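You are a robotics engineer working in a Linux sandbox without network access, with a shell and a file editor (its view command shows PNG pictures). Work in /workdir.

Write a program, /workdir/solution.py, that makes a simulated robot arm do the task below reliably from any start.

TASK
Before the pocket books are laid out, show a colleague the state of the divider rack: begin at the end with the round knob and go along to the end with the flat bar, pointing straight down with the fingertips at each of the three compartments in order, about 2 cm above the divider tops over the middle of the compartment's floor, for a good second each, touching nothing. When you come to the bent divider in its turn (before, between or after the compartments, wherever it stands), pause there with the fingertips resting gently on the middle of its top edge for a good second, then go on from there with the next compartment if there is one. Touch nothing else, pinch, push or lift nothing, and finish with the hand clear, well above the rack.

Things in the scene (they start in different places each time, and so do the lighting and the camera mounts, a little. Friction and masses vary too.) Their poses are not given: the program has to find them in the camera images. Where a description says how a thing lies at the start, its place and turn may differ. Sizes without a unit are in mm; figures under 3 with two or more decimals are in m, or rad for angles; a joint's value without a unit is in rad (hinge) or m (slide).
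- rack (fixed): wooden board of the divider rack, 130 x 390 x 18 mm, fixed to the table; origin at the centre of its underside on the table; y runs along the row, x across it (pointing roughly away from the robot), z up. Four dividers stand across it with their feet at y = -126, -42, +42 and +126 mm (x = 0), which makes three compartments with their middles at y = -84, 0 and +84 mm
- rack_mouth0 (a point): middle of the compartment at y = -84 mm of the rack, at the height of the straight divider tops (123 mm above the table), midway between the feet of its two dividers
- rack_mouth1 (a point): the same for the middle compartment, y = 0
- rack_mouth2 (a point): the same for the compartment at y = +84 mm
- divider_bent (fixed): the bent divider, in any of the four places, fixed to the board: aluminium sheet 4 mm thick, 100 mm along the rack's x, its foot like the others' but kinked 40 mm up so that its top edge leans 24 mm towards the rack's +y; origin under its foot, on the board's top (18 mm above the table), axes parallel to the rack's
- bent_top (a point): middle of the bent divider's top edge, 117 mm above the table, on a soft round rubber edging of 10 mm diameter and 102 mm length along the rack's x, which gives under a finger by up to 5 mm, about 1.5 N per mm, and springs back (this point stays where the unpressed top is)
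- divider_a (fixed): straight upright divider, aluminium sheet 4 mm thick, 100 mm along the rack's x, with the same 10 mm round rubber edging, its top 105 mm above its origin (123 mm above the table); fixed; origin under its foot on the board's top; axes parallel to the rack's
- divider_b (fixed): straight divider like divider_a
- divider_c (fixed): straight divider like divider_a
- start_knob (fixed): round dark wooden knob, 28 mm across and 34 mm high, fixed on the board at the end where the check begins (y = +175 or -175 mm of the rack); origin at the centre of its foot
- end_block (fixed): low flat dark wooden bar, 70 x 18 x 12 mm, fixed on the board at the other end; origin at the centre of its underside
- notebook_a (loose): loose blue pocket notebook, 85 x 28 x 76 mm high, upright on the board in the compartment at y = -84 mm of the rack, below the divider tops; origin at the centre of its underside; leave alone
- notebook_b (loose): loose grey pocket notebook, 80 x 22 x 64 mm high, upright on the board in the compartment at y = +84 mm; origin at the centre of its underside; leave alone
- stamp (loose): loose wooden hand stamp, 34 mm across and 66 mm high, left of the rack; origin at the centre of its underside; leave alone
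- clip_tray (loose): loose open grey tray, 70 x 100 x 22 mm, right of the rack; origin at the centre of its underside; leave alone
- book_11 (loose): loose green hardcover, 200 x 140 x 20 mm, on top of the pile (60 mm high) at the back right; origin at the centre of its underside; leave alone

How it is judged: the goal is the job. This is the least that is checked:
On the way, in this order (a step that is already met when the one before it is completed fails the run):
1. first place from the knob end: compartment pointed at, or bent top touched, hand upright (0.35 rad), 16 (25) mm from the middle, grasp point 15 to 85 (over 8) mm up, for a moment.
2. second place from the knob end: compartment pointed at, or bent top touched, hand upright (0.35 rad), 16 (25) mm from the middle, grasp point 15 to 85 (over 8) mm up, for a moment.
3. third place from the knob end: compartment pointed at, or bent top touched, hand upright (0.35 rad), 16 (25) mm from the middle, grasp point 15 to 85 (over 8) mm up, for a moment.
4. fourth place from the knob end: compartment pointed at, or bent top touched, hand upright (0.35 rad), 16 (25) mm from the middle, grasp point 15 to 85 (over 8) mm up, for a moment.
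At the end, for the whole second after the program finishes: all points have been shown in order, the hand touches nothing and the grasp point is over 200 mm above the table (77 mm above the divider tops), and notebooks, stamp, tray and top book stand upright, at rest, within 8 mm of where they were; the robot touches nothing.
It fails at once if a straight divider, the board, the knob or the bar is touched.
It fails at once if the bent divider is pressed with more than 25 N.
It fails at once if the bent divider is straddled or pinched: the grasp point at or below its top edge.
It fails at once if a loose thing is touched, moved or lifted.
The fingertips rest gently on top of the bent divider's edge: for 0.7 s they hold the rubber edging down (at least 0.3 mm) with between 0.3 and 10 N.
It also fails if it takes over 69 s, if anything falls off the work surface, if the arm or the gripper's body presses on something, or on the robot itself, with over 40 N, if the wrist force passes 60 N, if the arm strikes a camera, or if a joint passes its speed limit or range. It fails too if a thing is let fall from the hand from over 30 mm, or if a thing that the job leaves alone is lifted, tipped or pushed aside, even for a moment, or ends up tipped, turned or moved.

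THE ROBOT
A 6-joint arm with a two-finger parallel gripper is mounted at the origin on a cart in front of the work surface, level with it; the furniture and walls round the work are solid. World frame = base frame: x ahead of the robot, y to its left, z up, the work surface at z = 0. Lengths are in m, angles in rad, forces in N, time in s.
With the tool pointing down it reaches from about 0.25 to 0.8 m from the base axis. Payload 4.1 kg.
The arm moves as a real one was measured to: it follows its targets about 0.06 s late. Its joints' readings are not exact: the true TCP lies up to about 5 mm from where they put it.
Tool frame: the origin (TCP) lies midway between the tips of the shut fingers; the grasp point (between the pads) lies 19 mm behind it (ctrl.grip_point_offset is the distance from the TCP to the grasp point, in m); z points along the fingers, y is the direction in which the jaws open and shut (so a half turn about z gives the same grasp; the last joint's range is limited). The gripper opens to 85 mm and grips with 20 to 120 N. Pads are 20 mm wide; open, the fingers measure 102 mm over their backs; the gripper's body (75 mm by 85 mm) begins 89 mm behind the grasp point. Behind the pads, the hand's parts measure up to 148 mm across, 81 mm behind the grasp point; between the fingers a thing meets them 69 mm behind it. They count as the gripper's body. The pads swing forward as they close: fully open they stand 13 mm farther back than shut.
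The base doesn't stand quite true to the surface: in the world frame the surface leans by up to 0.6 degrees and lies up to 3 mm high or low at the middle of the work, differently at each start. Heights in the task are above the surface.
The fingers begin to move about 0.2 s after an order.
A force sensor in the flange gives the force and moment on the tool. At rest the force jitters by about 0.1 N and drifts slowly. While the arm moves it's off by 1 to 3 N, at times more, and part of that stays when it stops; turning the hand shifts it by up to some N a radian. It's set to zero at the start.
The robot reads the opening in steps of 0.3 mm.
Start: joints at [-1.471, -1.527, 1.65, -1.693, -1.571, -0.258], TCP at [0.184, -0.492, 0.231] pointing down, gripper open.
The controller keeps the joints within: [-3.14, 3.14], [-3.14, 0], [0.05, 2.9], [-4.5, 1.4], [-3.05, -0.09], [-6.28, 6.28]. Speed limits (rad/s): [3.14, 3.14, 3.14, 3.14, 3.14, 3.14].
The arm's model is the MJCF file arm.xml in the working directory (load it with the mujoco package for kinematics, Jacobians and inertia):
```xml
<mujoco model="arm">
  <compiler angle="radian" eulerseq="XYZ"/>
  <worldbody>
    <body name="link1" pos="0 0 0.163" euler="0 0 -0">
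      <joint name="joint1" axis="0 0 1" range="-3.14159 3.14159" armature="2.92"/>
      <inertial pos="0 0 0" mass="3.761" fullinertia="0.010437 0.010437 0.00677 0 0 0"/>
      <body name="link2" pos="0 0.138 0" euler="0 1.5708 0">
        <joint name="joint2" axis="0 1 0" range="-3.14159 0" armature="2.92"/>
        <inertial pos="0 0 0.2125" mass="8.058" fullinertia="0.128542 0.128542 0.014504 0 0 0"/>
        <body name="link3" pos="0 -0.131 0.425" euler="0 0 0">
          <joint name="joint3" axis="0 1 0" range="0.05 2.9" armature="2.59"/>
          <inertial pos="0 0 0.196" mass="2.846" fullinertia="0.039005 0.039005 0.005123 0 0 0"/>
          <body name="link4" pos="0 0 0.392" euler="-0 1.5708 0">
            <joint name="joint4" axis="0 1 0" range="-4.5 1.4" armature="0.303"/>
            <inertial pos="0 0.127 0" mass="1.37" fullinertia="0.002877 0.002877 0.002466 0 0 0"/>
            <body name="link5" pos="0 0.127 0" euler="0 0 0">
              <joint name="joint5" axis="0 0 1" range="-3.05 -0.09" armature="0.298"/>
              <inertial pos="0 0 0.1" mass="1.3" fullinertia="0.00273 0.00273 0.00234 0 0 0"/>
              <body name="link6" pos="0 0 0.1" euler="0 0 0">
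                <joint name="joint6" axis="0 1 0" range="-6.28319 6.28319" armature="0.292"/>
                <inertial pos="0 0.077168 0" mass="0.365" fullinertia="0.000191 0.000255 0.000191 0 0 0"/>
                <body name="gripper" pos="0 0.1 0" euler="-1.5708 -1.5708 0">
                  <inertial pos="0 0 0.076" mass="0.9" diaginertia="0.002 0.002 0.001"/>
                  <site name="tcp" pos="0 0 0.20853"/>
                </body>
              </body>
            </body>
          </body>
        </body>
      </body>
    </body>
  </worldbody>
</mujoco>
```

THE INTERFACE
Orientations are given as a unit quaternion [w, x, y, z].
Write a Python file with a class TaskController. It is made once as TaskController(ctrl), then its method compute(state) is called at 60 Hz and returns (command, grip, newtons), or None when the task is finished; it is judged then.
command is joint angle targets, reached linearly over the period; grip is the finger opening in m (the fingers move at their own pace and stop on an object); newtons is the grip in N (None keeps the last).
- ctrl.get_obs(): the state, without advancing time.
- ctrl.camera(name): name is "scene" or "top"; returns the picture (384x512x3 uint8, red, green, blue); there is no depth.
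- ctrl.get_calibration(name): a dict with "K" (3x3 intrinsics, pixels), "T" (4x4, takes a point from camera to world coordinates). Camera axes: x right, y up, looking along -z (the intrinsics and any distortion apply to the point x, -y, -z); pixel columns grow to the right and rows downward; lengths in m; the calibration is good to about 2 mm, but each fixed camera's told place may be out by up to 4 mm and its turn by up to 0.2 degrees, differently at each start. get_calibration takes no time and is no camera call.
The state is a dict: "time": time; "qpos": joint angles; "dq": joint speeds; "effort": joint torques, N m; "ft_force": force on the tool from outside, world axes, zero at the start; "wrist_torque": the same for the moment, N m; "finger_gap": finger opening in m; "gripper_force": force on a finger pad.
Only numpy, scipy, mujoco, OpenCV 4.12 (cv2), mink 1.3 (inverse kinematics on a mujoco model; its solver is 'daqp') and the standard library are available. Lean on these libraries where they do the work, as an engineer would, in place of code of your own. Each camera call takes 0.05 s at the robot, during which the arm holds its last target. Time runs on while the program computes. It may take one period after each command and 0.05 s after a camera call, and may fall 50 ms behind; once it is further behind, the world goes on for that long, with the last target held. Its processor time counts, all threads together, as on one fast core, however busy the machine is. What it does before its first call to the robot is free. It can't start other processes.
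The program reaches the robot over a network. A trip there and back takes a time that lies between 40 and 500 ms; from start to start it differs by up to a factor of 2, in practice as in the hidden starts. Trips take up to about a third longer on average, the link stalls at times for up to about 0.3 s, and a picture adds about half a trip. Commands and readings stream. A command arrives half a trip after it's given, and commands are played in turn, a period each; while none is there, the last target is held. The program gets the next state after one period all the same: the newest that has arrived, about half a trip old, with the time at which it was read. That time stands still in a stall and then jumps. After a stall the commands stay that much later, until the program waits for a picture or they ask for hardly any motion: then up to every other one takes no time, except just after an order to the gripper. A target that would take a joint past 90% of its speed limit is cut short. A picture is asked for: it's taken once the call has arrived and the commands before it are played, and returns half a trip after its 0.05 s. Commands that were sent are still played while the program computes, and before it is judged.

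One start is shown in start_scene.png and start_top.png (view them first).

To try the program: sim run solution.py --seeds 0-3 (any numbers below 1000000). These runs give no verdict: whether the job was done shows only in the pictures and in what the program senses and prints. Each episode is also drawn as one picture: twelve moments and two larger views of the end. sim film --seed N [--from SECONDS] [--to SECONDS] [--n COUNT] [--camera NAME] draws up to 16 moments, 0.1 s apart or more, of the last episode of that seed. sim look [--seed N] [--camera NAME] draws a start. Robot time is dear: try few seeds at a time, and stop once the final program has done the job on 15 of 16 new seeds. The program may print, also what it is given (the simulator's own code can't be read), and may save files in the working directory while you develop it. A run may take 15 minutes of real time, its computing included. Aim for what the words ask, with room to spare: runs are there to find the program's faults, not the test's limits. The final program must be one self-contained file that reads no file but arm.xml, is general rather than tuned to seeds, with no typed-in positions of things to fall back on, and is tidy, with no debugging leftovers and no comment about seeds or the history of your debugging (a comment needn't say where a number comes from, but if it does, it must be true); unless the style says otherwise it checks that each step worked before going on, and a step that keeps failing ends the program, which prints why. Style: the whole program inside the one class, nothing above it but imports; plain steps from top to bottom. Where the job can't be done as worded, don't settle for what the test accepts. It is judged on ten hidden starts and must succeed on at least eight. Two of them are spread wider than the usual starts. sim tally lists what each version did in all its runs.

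View /workdir/start_scene.png

View /workdir/start_top.png

```bash
cd /workdir; ls -la; cat arm.xml; sim --help; sim run --help; sim look --help; sim film --help; nproc
```

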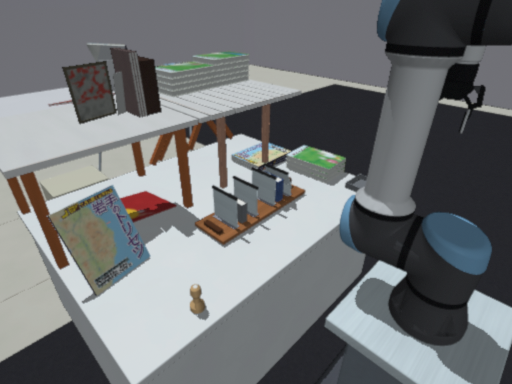

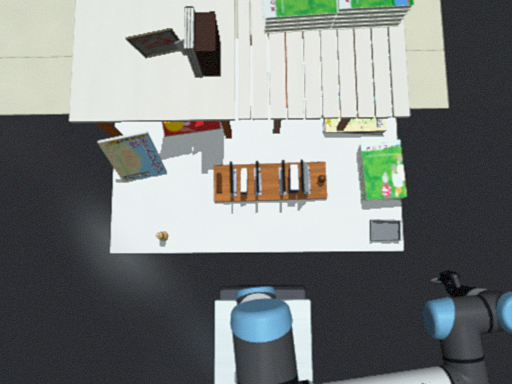

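```text
total 556
drwxr-xr-x  3 agent agent   4096 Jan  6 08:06 .
drwxr-xr-x 23 root  root    4096 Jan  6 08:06 ..
-rw-r--r--  1 agent agent   1909 Jan  1  1970 arm.xml
drwxr-xr-x  2 agent agent   4096 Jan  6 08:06 pics
-rw-r--r--  1 agent agent 227300 Jan  1  1970 start_scene.png
-rw-r--r--  1 agent agent 322752 Jan  1  1970 start_top.png
<mujoco model="arm">
  <compiler angle="radian" eulerseq="XYZ"/>
  <worldbody>
    <body name="link1" pos="0 0 0.163" euler="0 0 -0">
      <joint name="joint1" axis="0 0 1" range="-3.14159 3.14159" armature="2.92"/>
      <inertial pos="0 0 0" mass="3.761" fullinertia="0.010437 0.010437 0.00677 0 0 0"/>
      <body name="link2" pos="0 0.138 0" euler="0 1.5708 0">
        <joint name="joint2" axis="0 1 0" range="-3.14159 0" armature="2.92"/>
        <inertial pos="0 0 0.2125" mass="8.058" fullinertia="0.128542 0.128542 0.014504 0 0 0"/>
        <body name="link3" pos="0 -0.131 0.425" euler="0 0 0">
          <joint name="joint3" axis="0 1 0" range="0.05 2.9" armature="2.59"/>
          <inertial pos="0 0 0.196" mass="2.846" fullinertia="0.039005 0.039005 0.005123 0 0 0"/>
          <body name="link4" pos="0 0 0.392" euler="-0 1.5708 0">
            <joint name="joint4" axis="0 1 0" range="-4.5 1.4" armature="0.303"/>
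            <inertial pos="0 0.127 0" mass="1.37" fullinertia="0.002877 0.002877 0.002466 0 0 0"/>
            <body name="link5" pos="0 0.127 0" euler="0 0 0">
              <joint name="joint5" axis="0 0 1" range="-3.05 -0.09" armature="0.298"/>
              <inertial pos="0 0 0.1" mass="1.3" fullinertia="0.00273 0.00273 0.00234 0 0 0"/>
              <body name="link6" pos="0 0 0.1" euler="0 0 0">
                <joint name="joint6" axis="0 1 0" range="-6.28319 6.28319" armature="0.292"/>
                <inertial pos="0 0.077168 0" mass="0.365" fullinertia="0.000191 0.000255 0.000191 0 0 0"/>
                <body name="gripper" pos="0 0.1 0" euler="-1.5708 -1.5708 0">
                  <inertial pos="0 0 0.076" mass="0.9" diaginertia="0.002 0.002 0.001"/>
                  <site name="tcp" pos="0 0 0.20853"/>
                </body>
              </body>
            </body>
          </body>
        </body>
      </body>
    </body>
  </worldbody>
</mujoco>usage: sim [-h] {run,look,film,tally} ...

positional arguments:
  {run,look,film,tally}

options:
  -h, --help            show this help message and exit
usage: sim run [-h] [--seeds SEEDS] [--film] program

positional arguments:
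  program

options:
  -h, --help     show this help message and exit
  --seeds SEEDS
  --film
usage: sim look [-h] [--seed SEED] [--camera CAMERA]

options:
  -h, --help       show this help message and exit
  --seed SEED
  --camera CAMERA
usage: sim film [-h] [--seed SEED] [--from START] [--to STOP] [--n N]
                [--camera CAMERA]

options:
  -h, --help       show this help message and exit
  --seed SEED
  --from START
  --to STOP
  --n N
  --camera CAMERA
4
```

```bash
cd /workdir; mkdir -p data; cat > grab.py <<'E'
import numpy as np, pickle, time, os
class TaskController:
    def __init__(s, ctrl):
        s.c=ctrl
    def compute(s, st):
        c=s.c
        d={'st':st}
        for n in ('scene','top'):
            d[n]=[c.camera(n) for _ in range(3)]
            d[n+'_cal']=c.get_calibration(n)
        k=len(os.listdir('data'))
        pickle.dump(d,open('data/%03d.pkl'%k,'wb'))
        np.set_printoptions(precision=4,suppress=True)
        print(k,st,d['scene_cal'],d['top_cal'],c.get_obs()['time'],c.grip_point_offset,[a for a in dir(c) if a[0]!='_'])
        return None
E
time sim run grab.py --seeds 0-1; ls pics data
```

```text
seed 0: ran (3.09 s)
  peaks (forces smoothed over 0.04 s; joint_speed as a share of its limit): {'wrist_N': 0.03, 'joint_speed': 0.0}
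  printed:
    1 {'time': 0.0, 'qpos': array([-1.4711, -1.5271,  1.6496, -1.6932, -1.5708, -0.2581]), 'dq': array([ 0.0009, -0.0004, -0.0011, -0.0017, -0.001 , -0.    ]), 'effort': array([ -0.0871, -24.7439, -22.9628,  -2.5211,  -0.0012,   0.0037]), 'ft_force': array([0., 0., 0.]), 'wrist_torque': array([-0.    , -0.0007,  0.0004]), 'gripper_force': 0.0, 'finger_gap': 0.085273} {'K': array([[317.9678,   0.    , 253.1697],
           [  0.    , 317.9678, 189.1907],
           [  0.    ,   0.    ,   1.    ]]), 'T': array([[-0.7416,  0.3284, -0.5849, -0.0581],
           [-0.6703, -0.3974,  0.6268,  0.5789],
           [-0.0266,  0.8569,  0.5148,  0.5683],
           [ 0.    ,  0.    ,  0.    ,  1.    ]])} {'K': array([[406.2155,   0.    , 252.7959],
           [  0.    , 406.2155, 195.4037],
           [  0.    ,   0.    ,   1.    ]]), 'T': array([[ 0.004 ,  0.9891, -0.1474,  0.3147],
           [-1.    ,  0.0035, -0.0038,  0.0307],
           [-0.0033,  0.1474,  0.9891,  1.4004],
           [ 0.    ,  0.    ,  0.    ,  1.    ]])} 1.7083 0.0188 ['IKError', 'camera', 'get_calibration', 'get_obs', 'grip_point_offset']
seed 1: ran (2.96 s)
  peaks (forces smoothed over 0.04 s; joint_speed as a share of its limit): {'wrist_N': 0.02, 'joint_speed': 0.0}
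  printed:
    0 {'time': 0.0, 'qpos': array([-1.4711, -1.5271,  1.6496, -1.6932, -1.5708, -0.2581]), 'dq': array([-0.0002,  0.0004, -0.0011,  0.    ,  0.0021,  0.0013]), 'effort': array([  0.2175, -24.9704, -22.9346,  -2.5107,   0.0236,   0.0086]), 'ft_force': array([0., 0., 0.]), 'wrist_torque': array([0.0076, 0.0051, 0.0029]), 'gripper_force': 0.0, 'finger_gap': 0.085273} {'K': array([[317.9678,   0.    , 253.1697],
           [  0.    , 317.9678, 189.1907],
           [  0.    ,   0.    ,   1.    ]]), 'T': array([[-0.7103,  0.3666, -0.6009, -0.0382],
           [-0.7039, -0.3672,  0.608 ,  0.6001],
           [ 0.0022,  0.8548,  0.5189,  0.5711],
           [ 0.    ,  0.    ,  0.    ,  1.    ]])} {'K': array([[406.2155,   0.    , 252.7959],
           [  0.    , 406.2155, 195.4037],
           [  0.    ,   0.    ,   1.    ]]), 'T': array([[-0.0192,  0.9932, -0.1148,  0.3283],
           [-0.9998, -0.0183,  0.0085,  0.0278],
           [ 0.0063,  0.1149,  0.9934,  1.396 ],
           [ 0.    ,  0.    ,  0.    ,  1.    ]])} 1.5833 0.0188 ['IKError', 'camera', 'get_calibration', 'get_obs', 'grip_point_offset']
2 run
data:
000.pkl
001.pkl

pics:

real	0m15.119s
user	0m0.038s
sys	0m0.004s
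```

```bash
cd /workdir; sim look --seed 2; sim look --seed 2 --camera top; ls -la pics . ; cat > zoom.py <<'E'
import pickle,cv2,numpy as np,sys
def proj(cal,P):
    T=cal['T'];p=(np.atleast_2d(P)-T[:3,3])@T[:3,:3]*[1,-1,-1]
    q=p@cal['K'].T;return q[:,:2]/q[:,2:]
rows=[]
for k in sys.argv[1:]:
    d=pickle.load(open('data/%03d.pkl'%int(k),'rb'))
    r=[]
    for n in('scene','top'):
        im=np.mean(d[n],0);print(np.std(np.array(d[n],float),0,ddof=1).mean())
        c=proj(d[n+'_cal'],[.55,0,.05])[0]
        cr=cv2.getRectSubPix(im.astype('f4'),(170,120),tuple(np.round(c)+.5))
        r.append(cv2.resize(cr,None,fx=5,fy=5,interpolation=cv2.INTER_CUBIC))
    rows.append(np.hstack(r))
cv2.imwrite('z.png',np.vstack(rows)[...,::-1].clip(0,255).astype('u1'))
E
python3 zoom.py 0 1
```

View /workdir/z.png

```text
picture: /workdir/pics/look_1.png
picture: /workdir/pics/look_2.png
.:
total 564
drwxr-xr-x  4 agent agent   4096 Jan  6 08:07 .
drwxr-xr-x 23 root  root    4096 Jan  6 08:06 ..
-rw-r--r--  1 agent agent   1909 Jan  1  1970 arm.xml
drwxr-xr-x  2 agent agent   4096 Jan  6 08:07 data
-rw-r--r--  1 agent agent    571 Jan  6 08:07 grab.py
drwxr-xr-x  2 agent agent   4096 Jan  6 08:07 pics
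-rw-r--r--  1 agent agent 227300 Jan  1  1970 start_scene.png
-rw-r--r--  1 agent agent 322752 Jan  1  1970 start_top.png

pics:
total 556
drwxr-xr-x 2 agent agent   4096 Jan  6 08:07 .
drwxr-xr-x 4 agent agent   4096 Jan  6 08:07 ..
-rw-r--r-- 1 agent agent 232619 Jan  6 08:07 look_1.png
-rw-r--r-- 1 agent agent 327081 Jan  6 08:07 look_2.png
0.3699980940240621
2.3358586294623938
0.347404008531576
2.283820377194021
```

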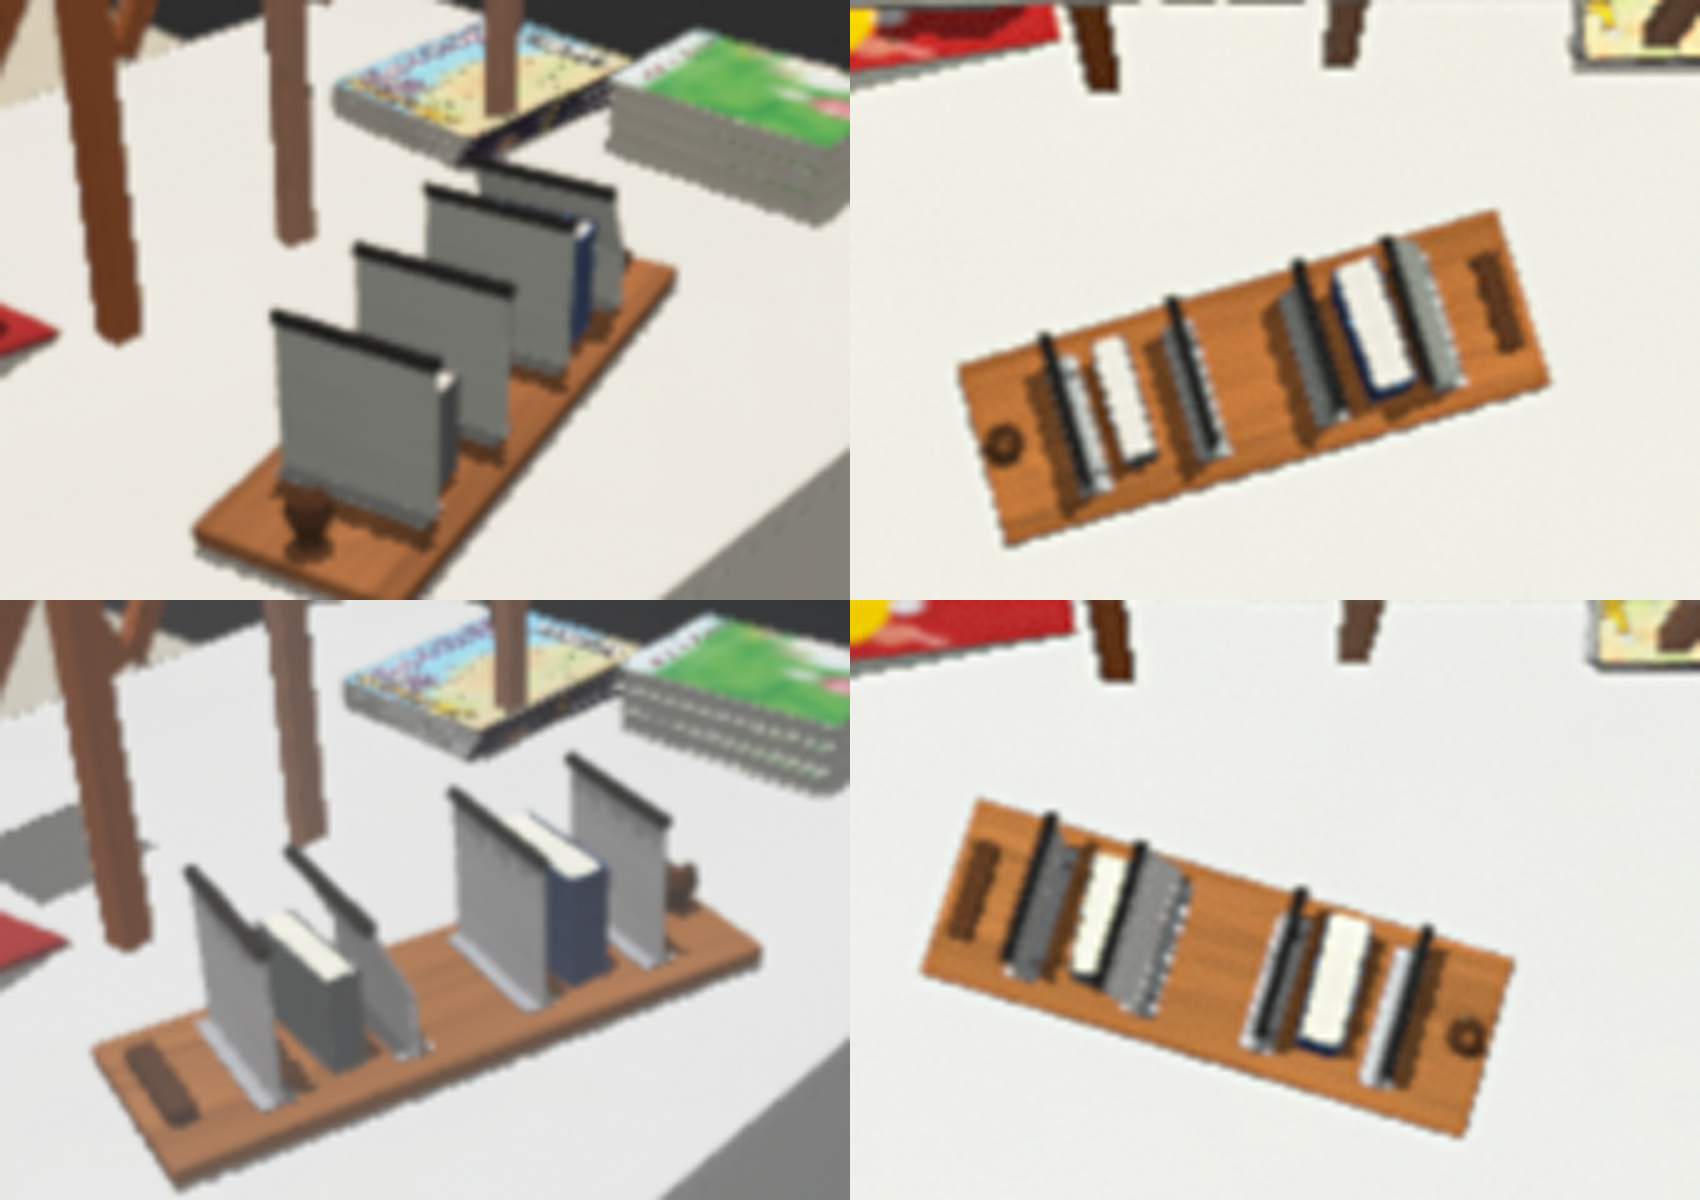

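```bash
cd /workdir; for s in $(seq 3 18); do sim look --seed $s --camera top; done >/dev/null; ls pics | wc -l; python3 - <<'E'
import cv2,numpy as np,pickle
ims=[cv2.imread('pics/look_%d.png'%i) for i in range(3,19)]
print(ims[0].shape)
ims=[i[70:290,70:450] for i in ims]
cv2.imwrite('z.png',np.vstack([np.hstack(ims[i*4:i*4+4]) for i in range(4)]))
d=pickle.load(open('data/001.pkl','rb'))
cv2.imwrite('z2.png',cv2.resize(np.hstack([d['scene'][0],d['top'][0]])[...,::-1],None,fx=2,fy=2,interpolation=cv2.INTER_CUBIC))
E
```

View /workdir/z.png

View /workdir/z2.png

```text
18
(384, 512, 3)
```

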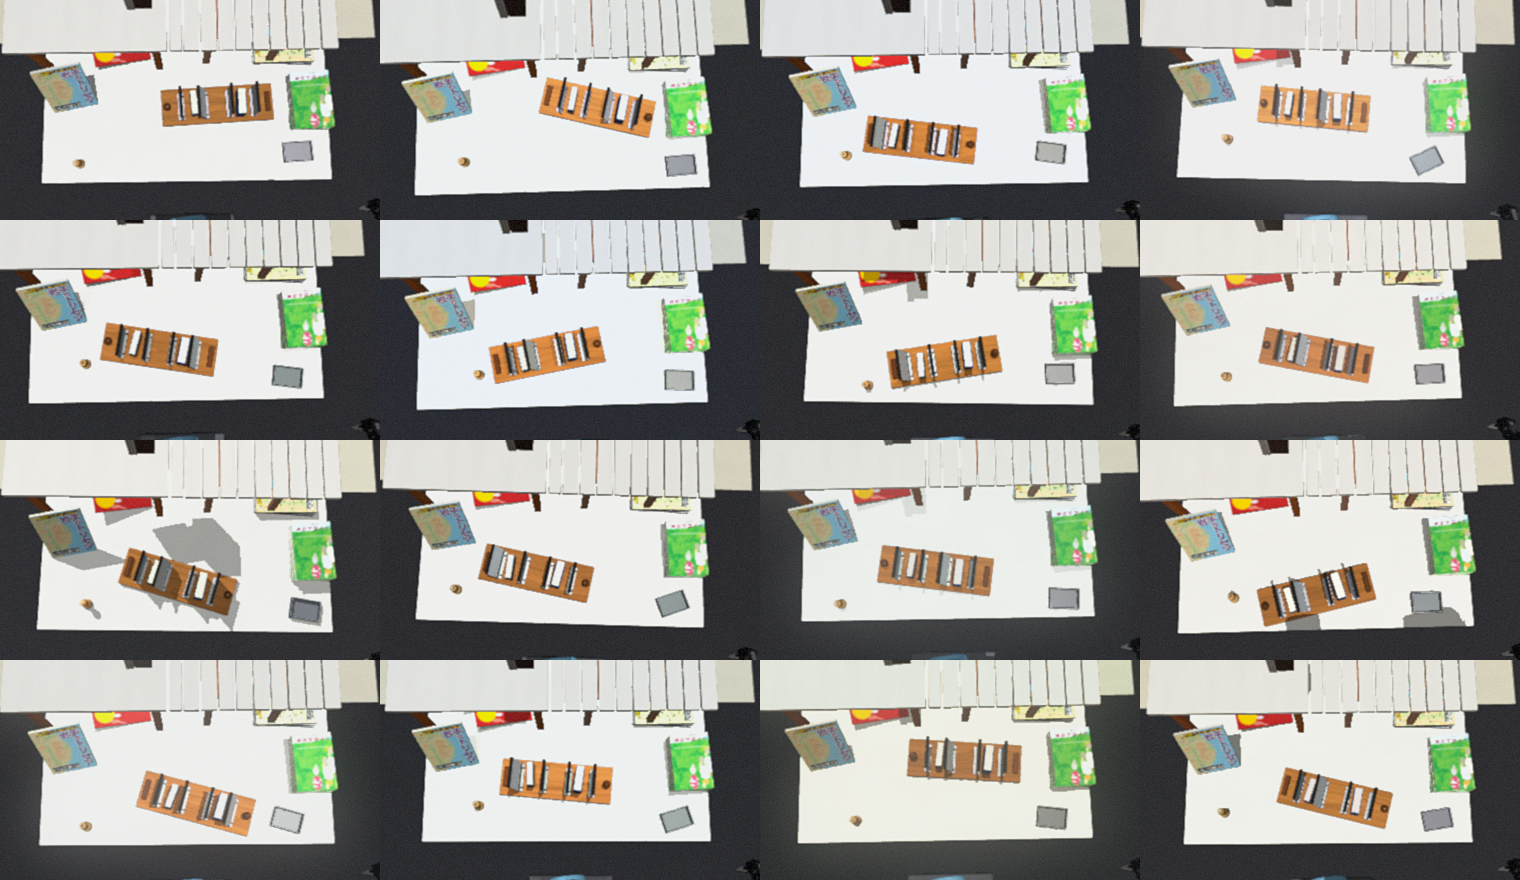

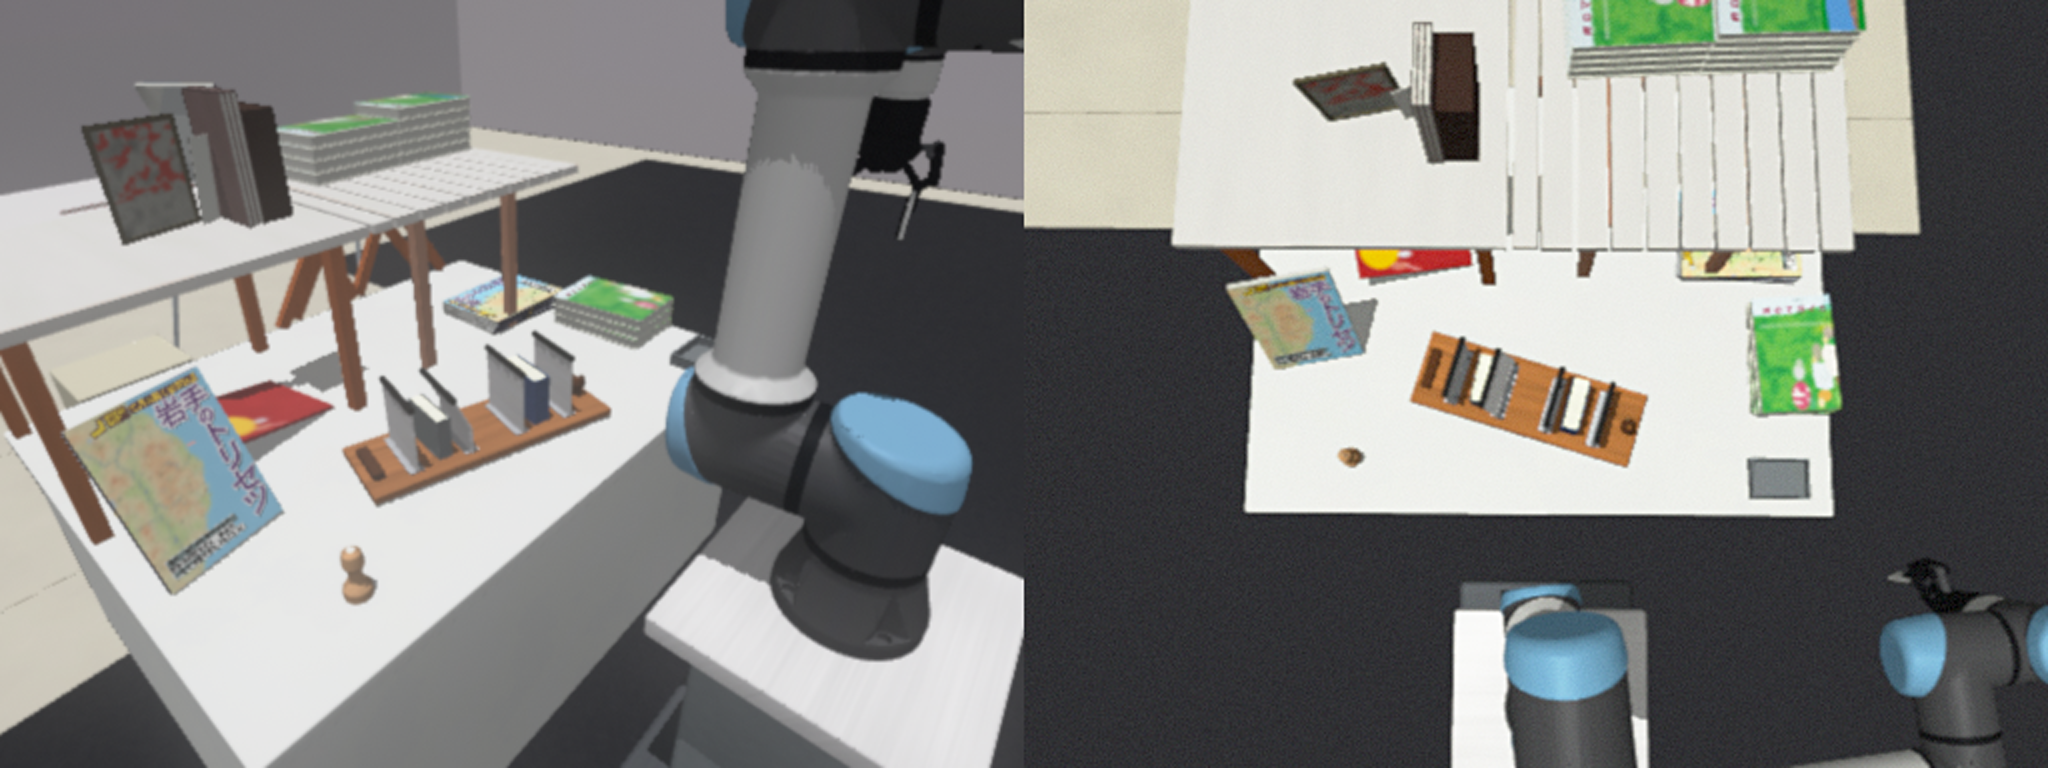

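```bash
cd /workdir; python3 - <<'E'
import numpy as np,pickle
d=pickle.load(open('data/001.pkl','rb'))
def ray(n,u):
    c=d[n+'_cal'];v=np.linalg.solve(c['K'],[*u,1])*[1,-1,-1];v=c['T'][:3,:3]@v;return c['T'][:3,3],v/np.linalg.norm(v)
def tri(a,b):
    A=0;B=0
    for o,v in(ray('scene',a),ray('top',b)):
        M=np.eye(3)-np.outer(v,v);A=A+M;B=B+M@o
    return np.linalg.solve(A,B)
print('shelf corner',tri((288.5,83.5),(414.5,124)))
print('lean book',tri((98,183),(152,135)),tri((31,216),(102,141)))
print('board',tri((172,225.5),(205,166)),tri((305,204),(301.5,232.5)))
E
sed -i 's/range(3)/range(2)/; /print(k/c\        print(k)' grab.py
sed -i "s/k=len(os.listdir('data'))/k=100+int(abs(d['top_cal']['T'][0,3])*1e6)%900/" grab.py
sim run grab.py --seeds 4,11,14,17 ; ls data
```

```text
shelf corner [ 0.68425905 -0.42593904  0.286966  ]
lean book [0.67953899 0.34345827 0.19440793] [0.66166653 0.49765058 0.1894879 ]
board [0.62381716 0.20187503 0.00941989] [ 0.39118544 -0.13240064  0.01252694]
seed 4: ran (2.43 s)
  peaks (forces smoothed over 0.04 s; joint_speed as a share of its limit): {'wrist_N': 0.03, 'joint_speed': 0.0}
  printed:
    980
seed 11: ran (2.36 s)
  peaks (forces smoothed over 0.04 s; joint_speed as a share of its limit): {'wrist_N': 0.02, 'joint_speed': 0.0}
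  printed:
    983
seed 14: ran (2.59 s)
  peaks (forces smoothed over 0.04 s; joint_speed as a share of its limit): {'wrist_N': 0.04, 'joint_speed': 0.0}
  printed:
    697
seed 17: ran (2.39 s)
  peaks (forces smoothed over 0.04 s; joint_speed as a share of its limit): {'wrist_N': 0.03, 'joint_speed': 0.0}
  printed:
    619
4 run
000.pkl
001.pkl
619.pkl
697.pkl
980.pkl
983.pkl
```

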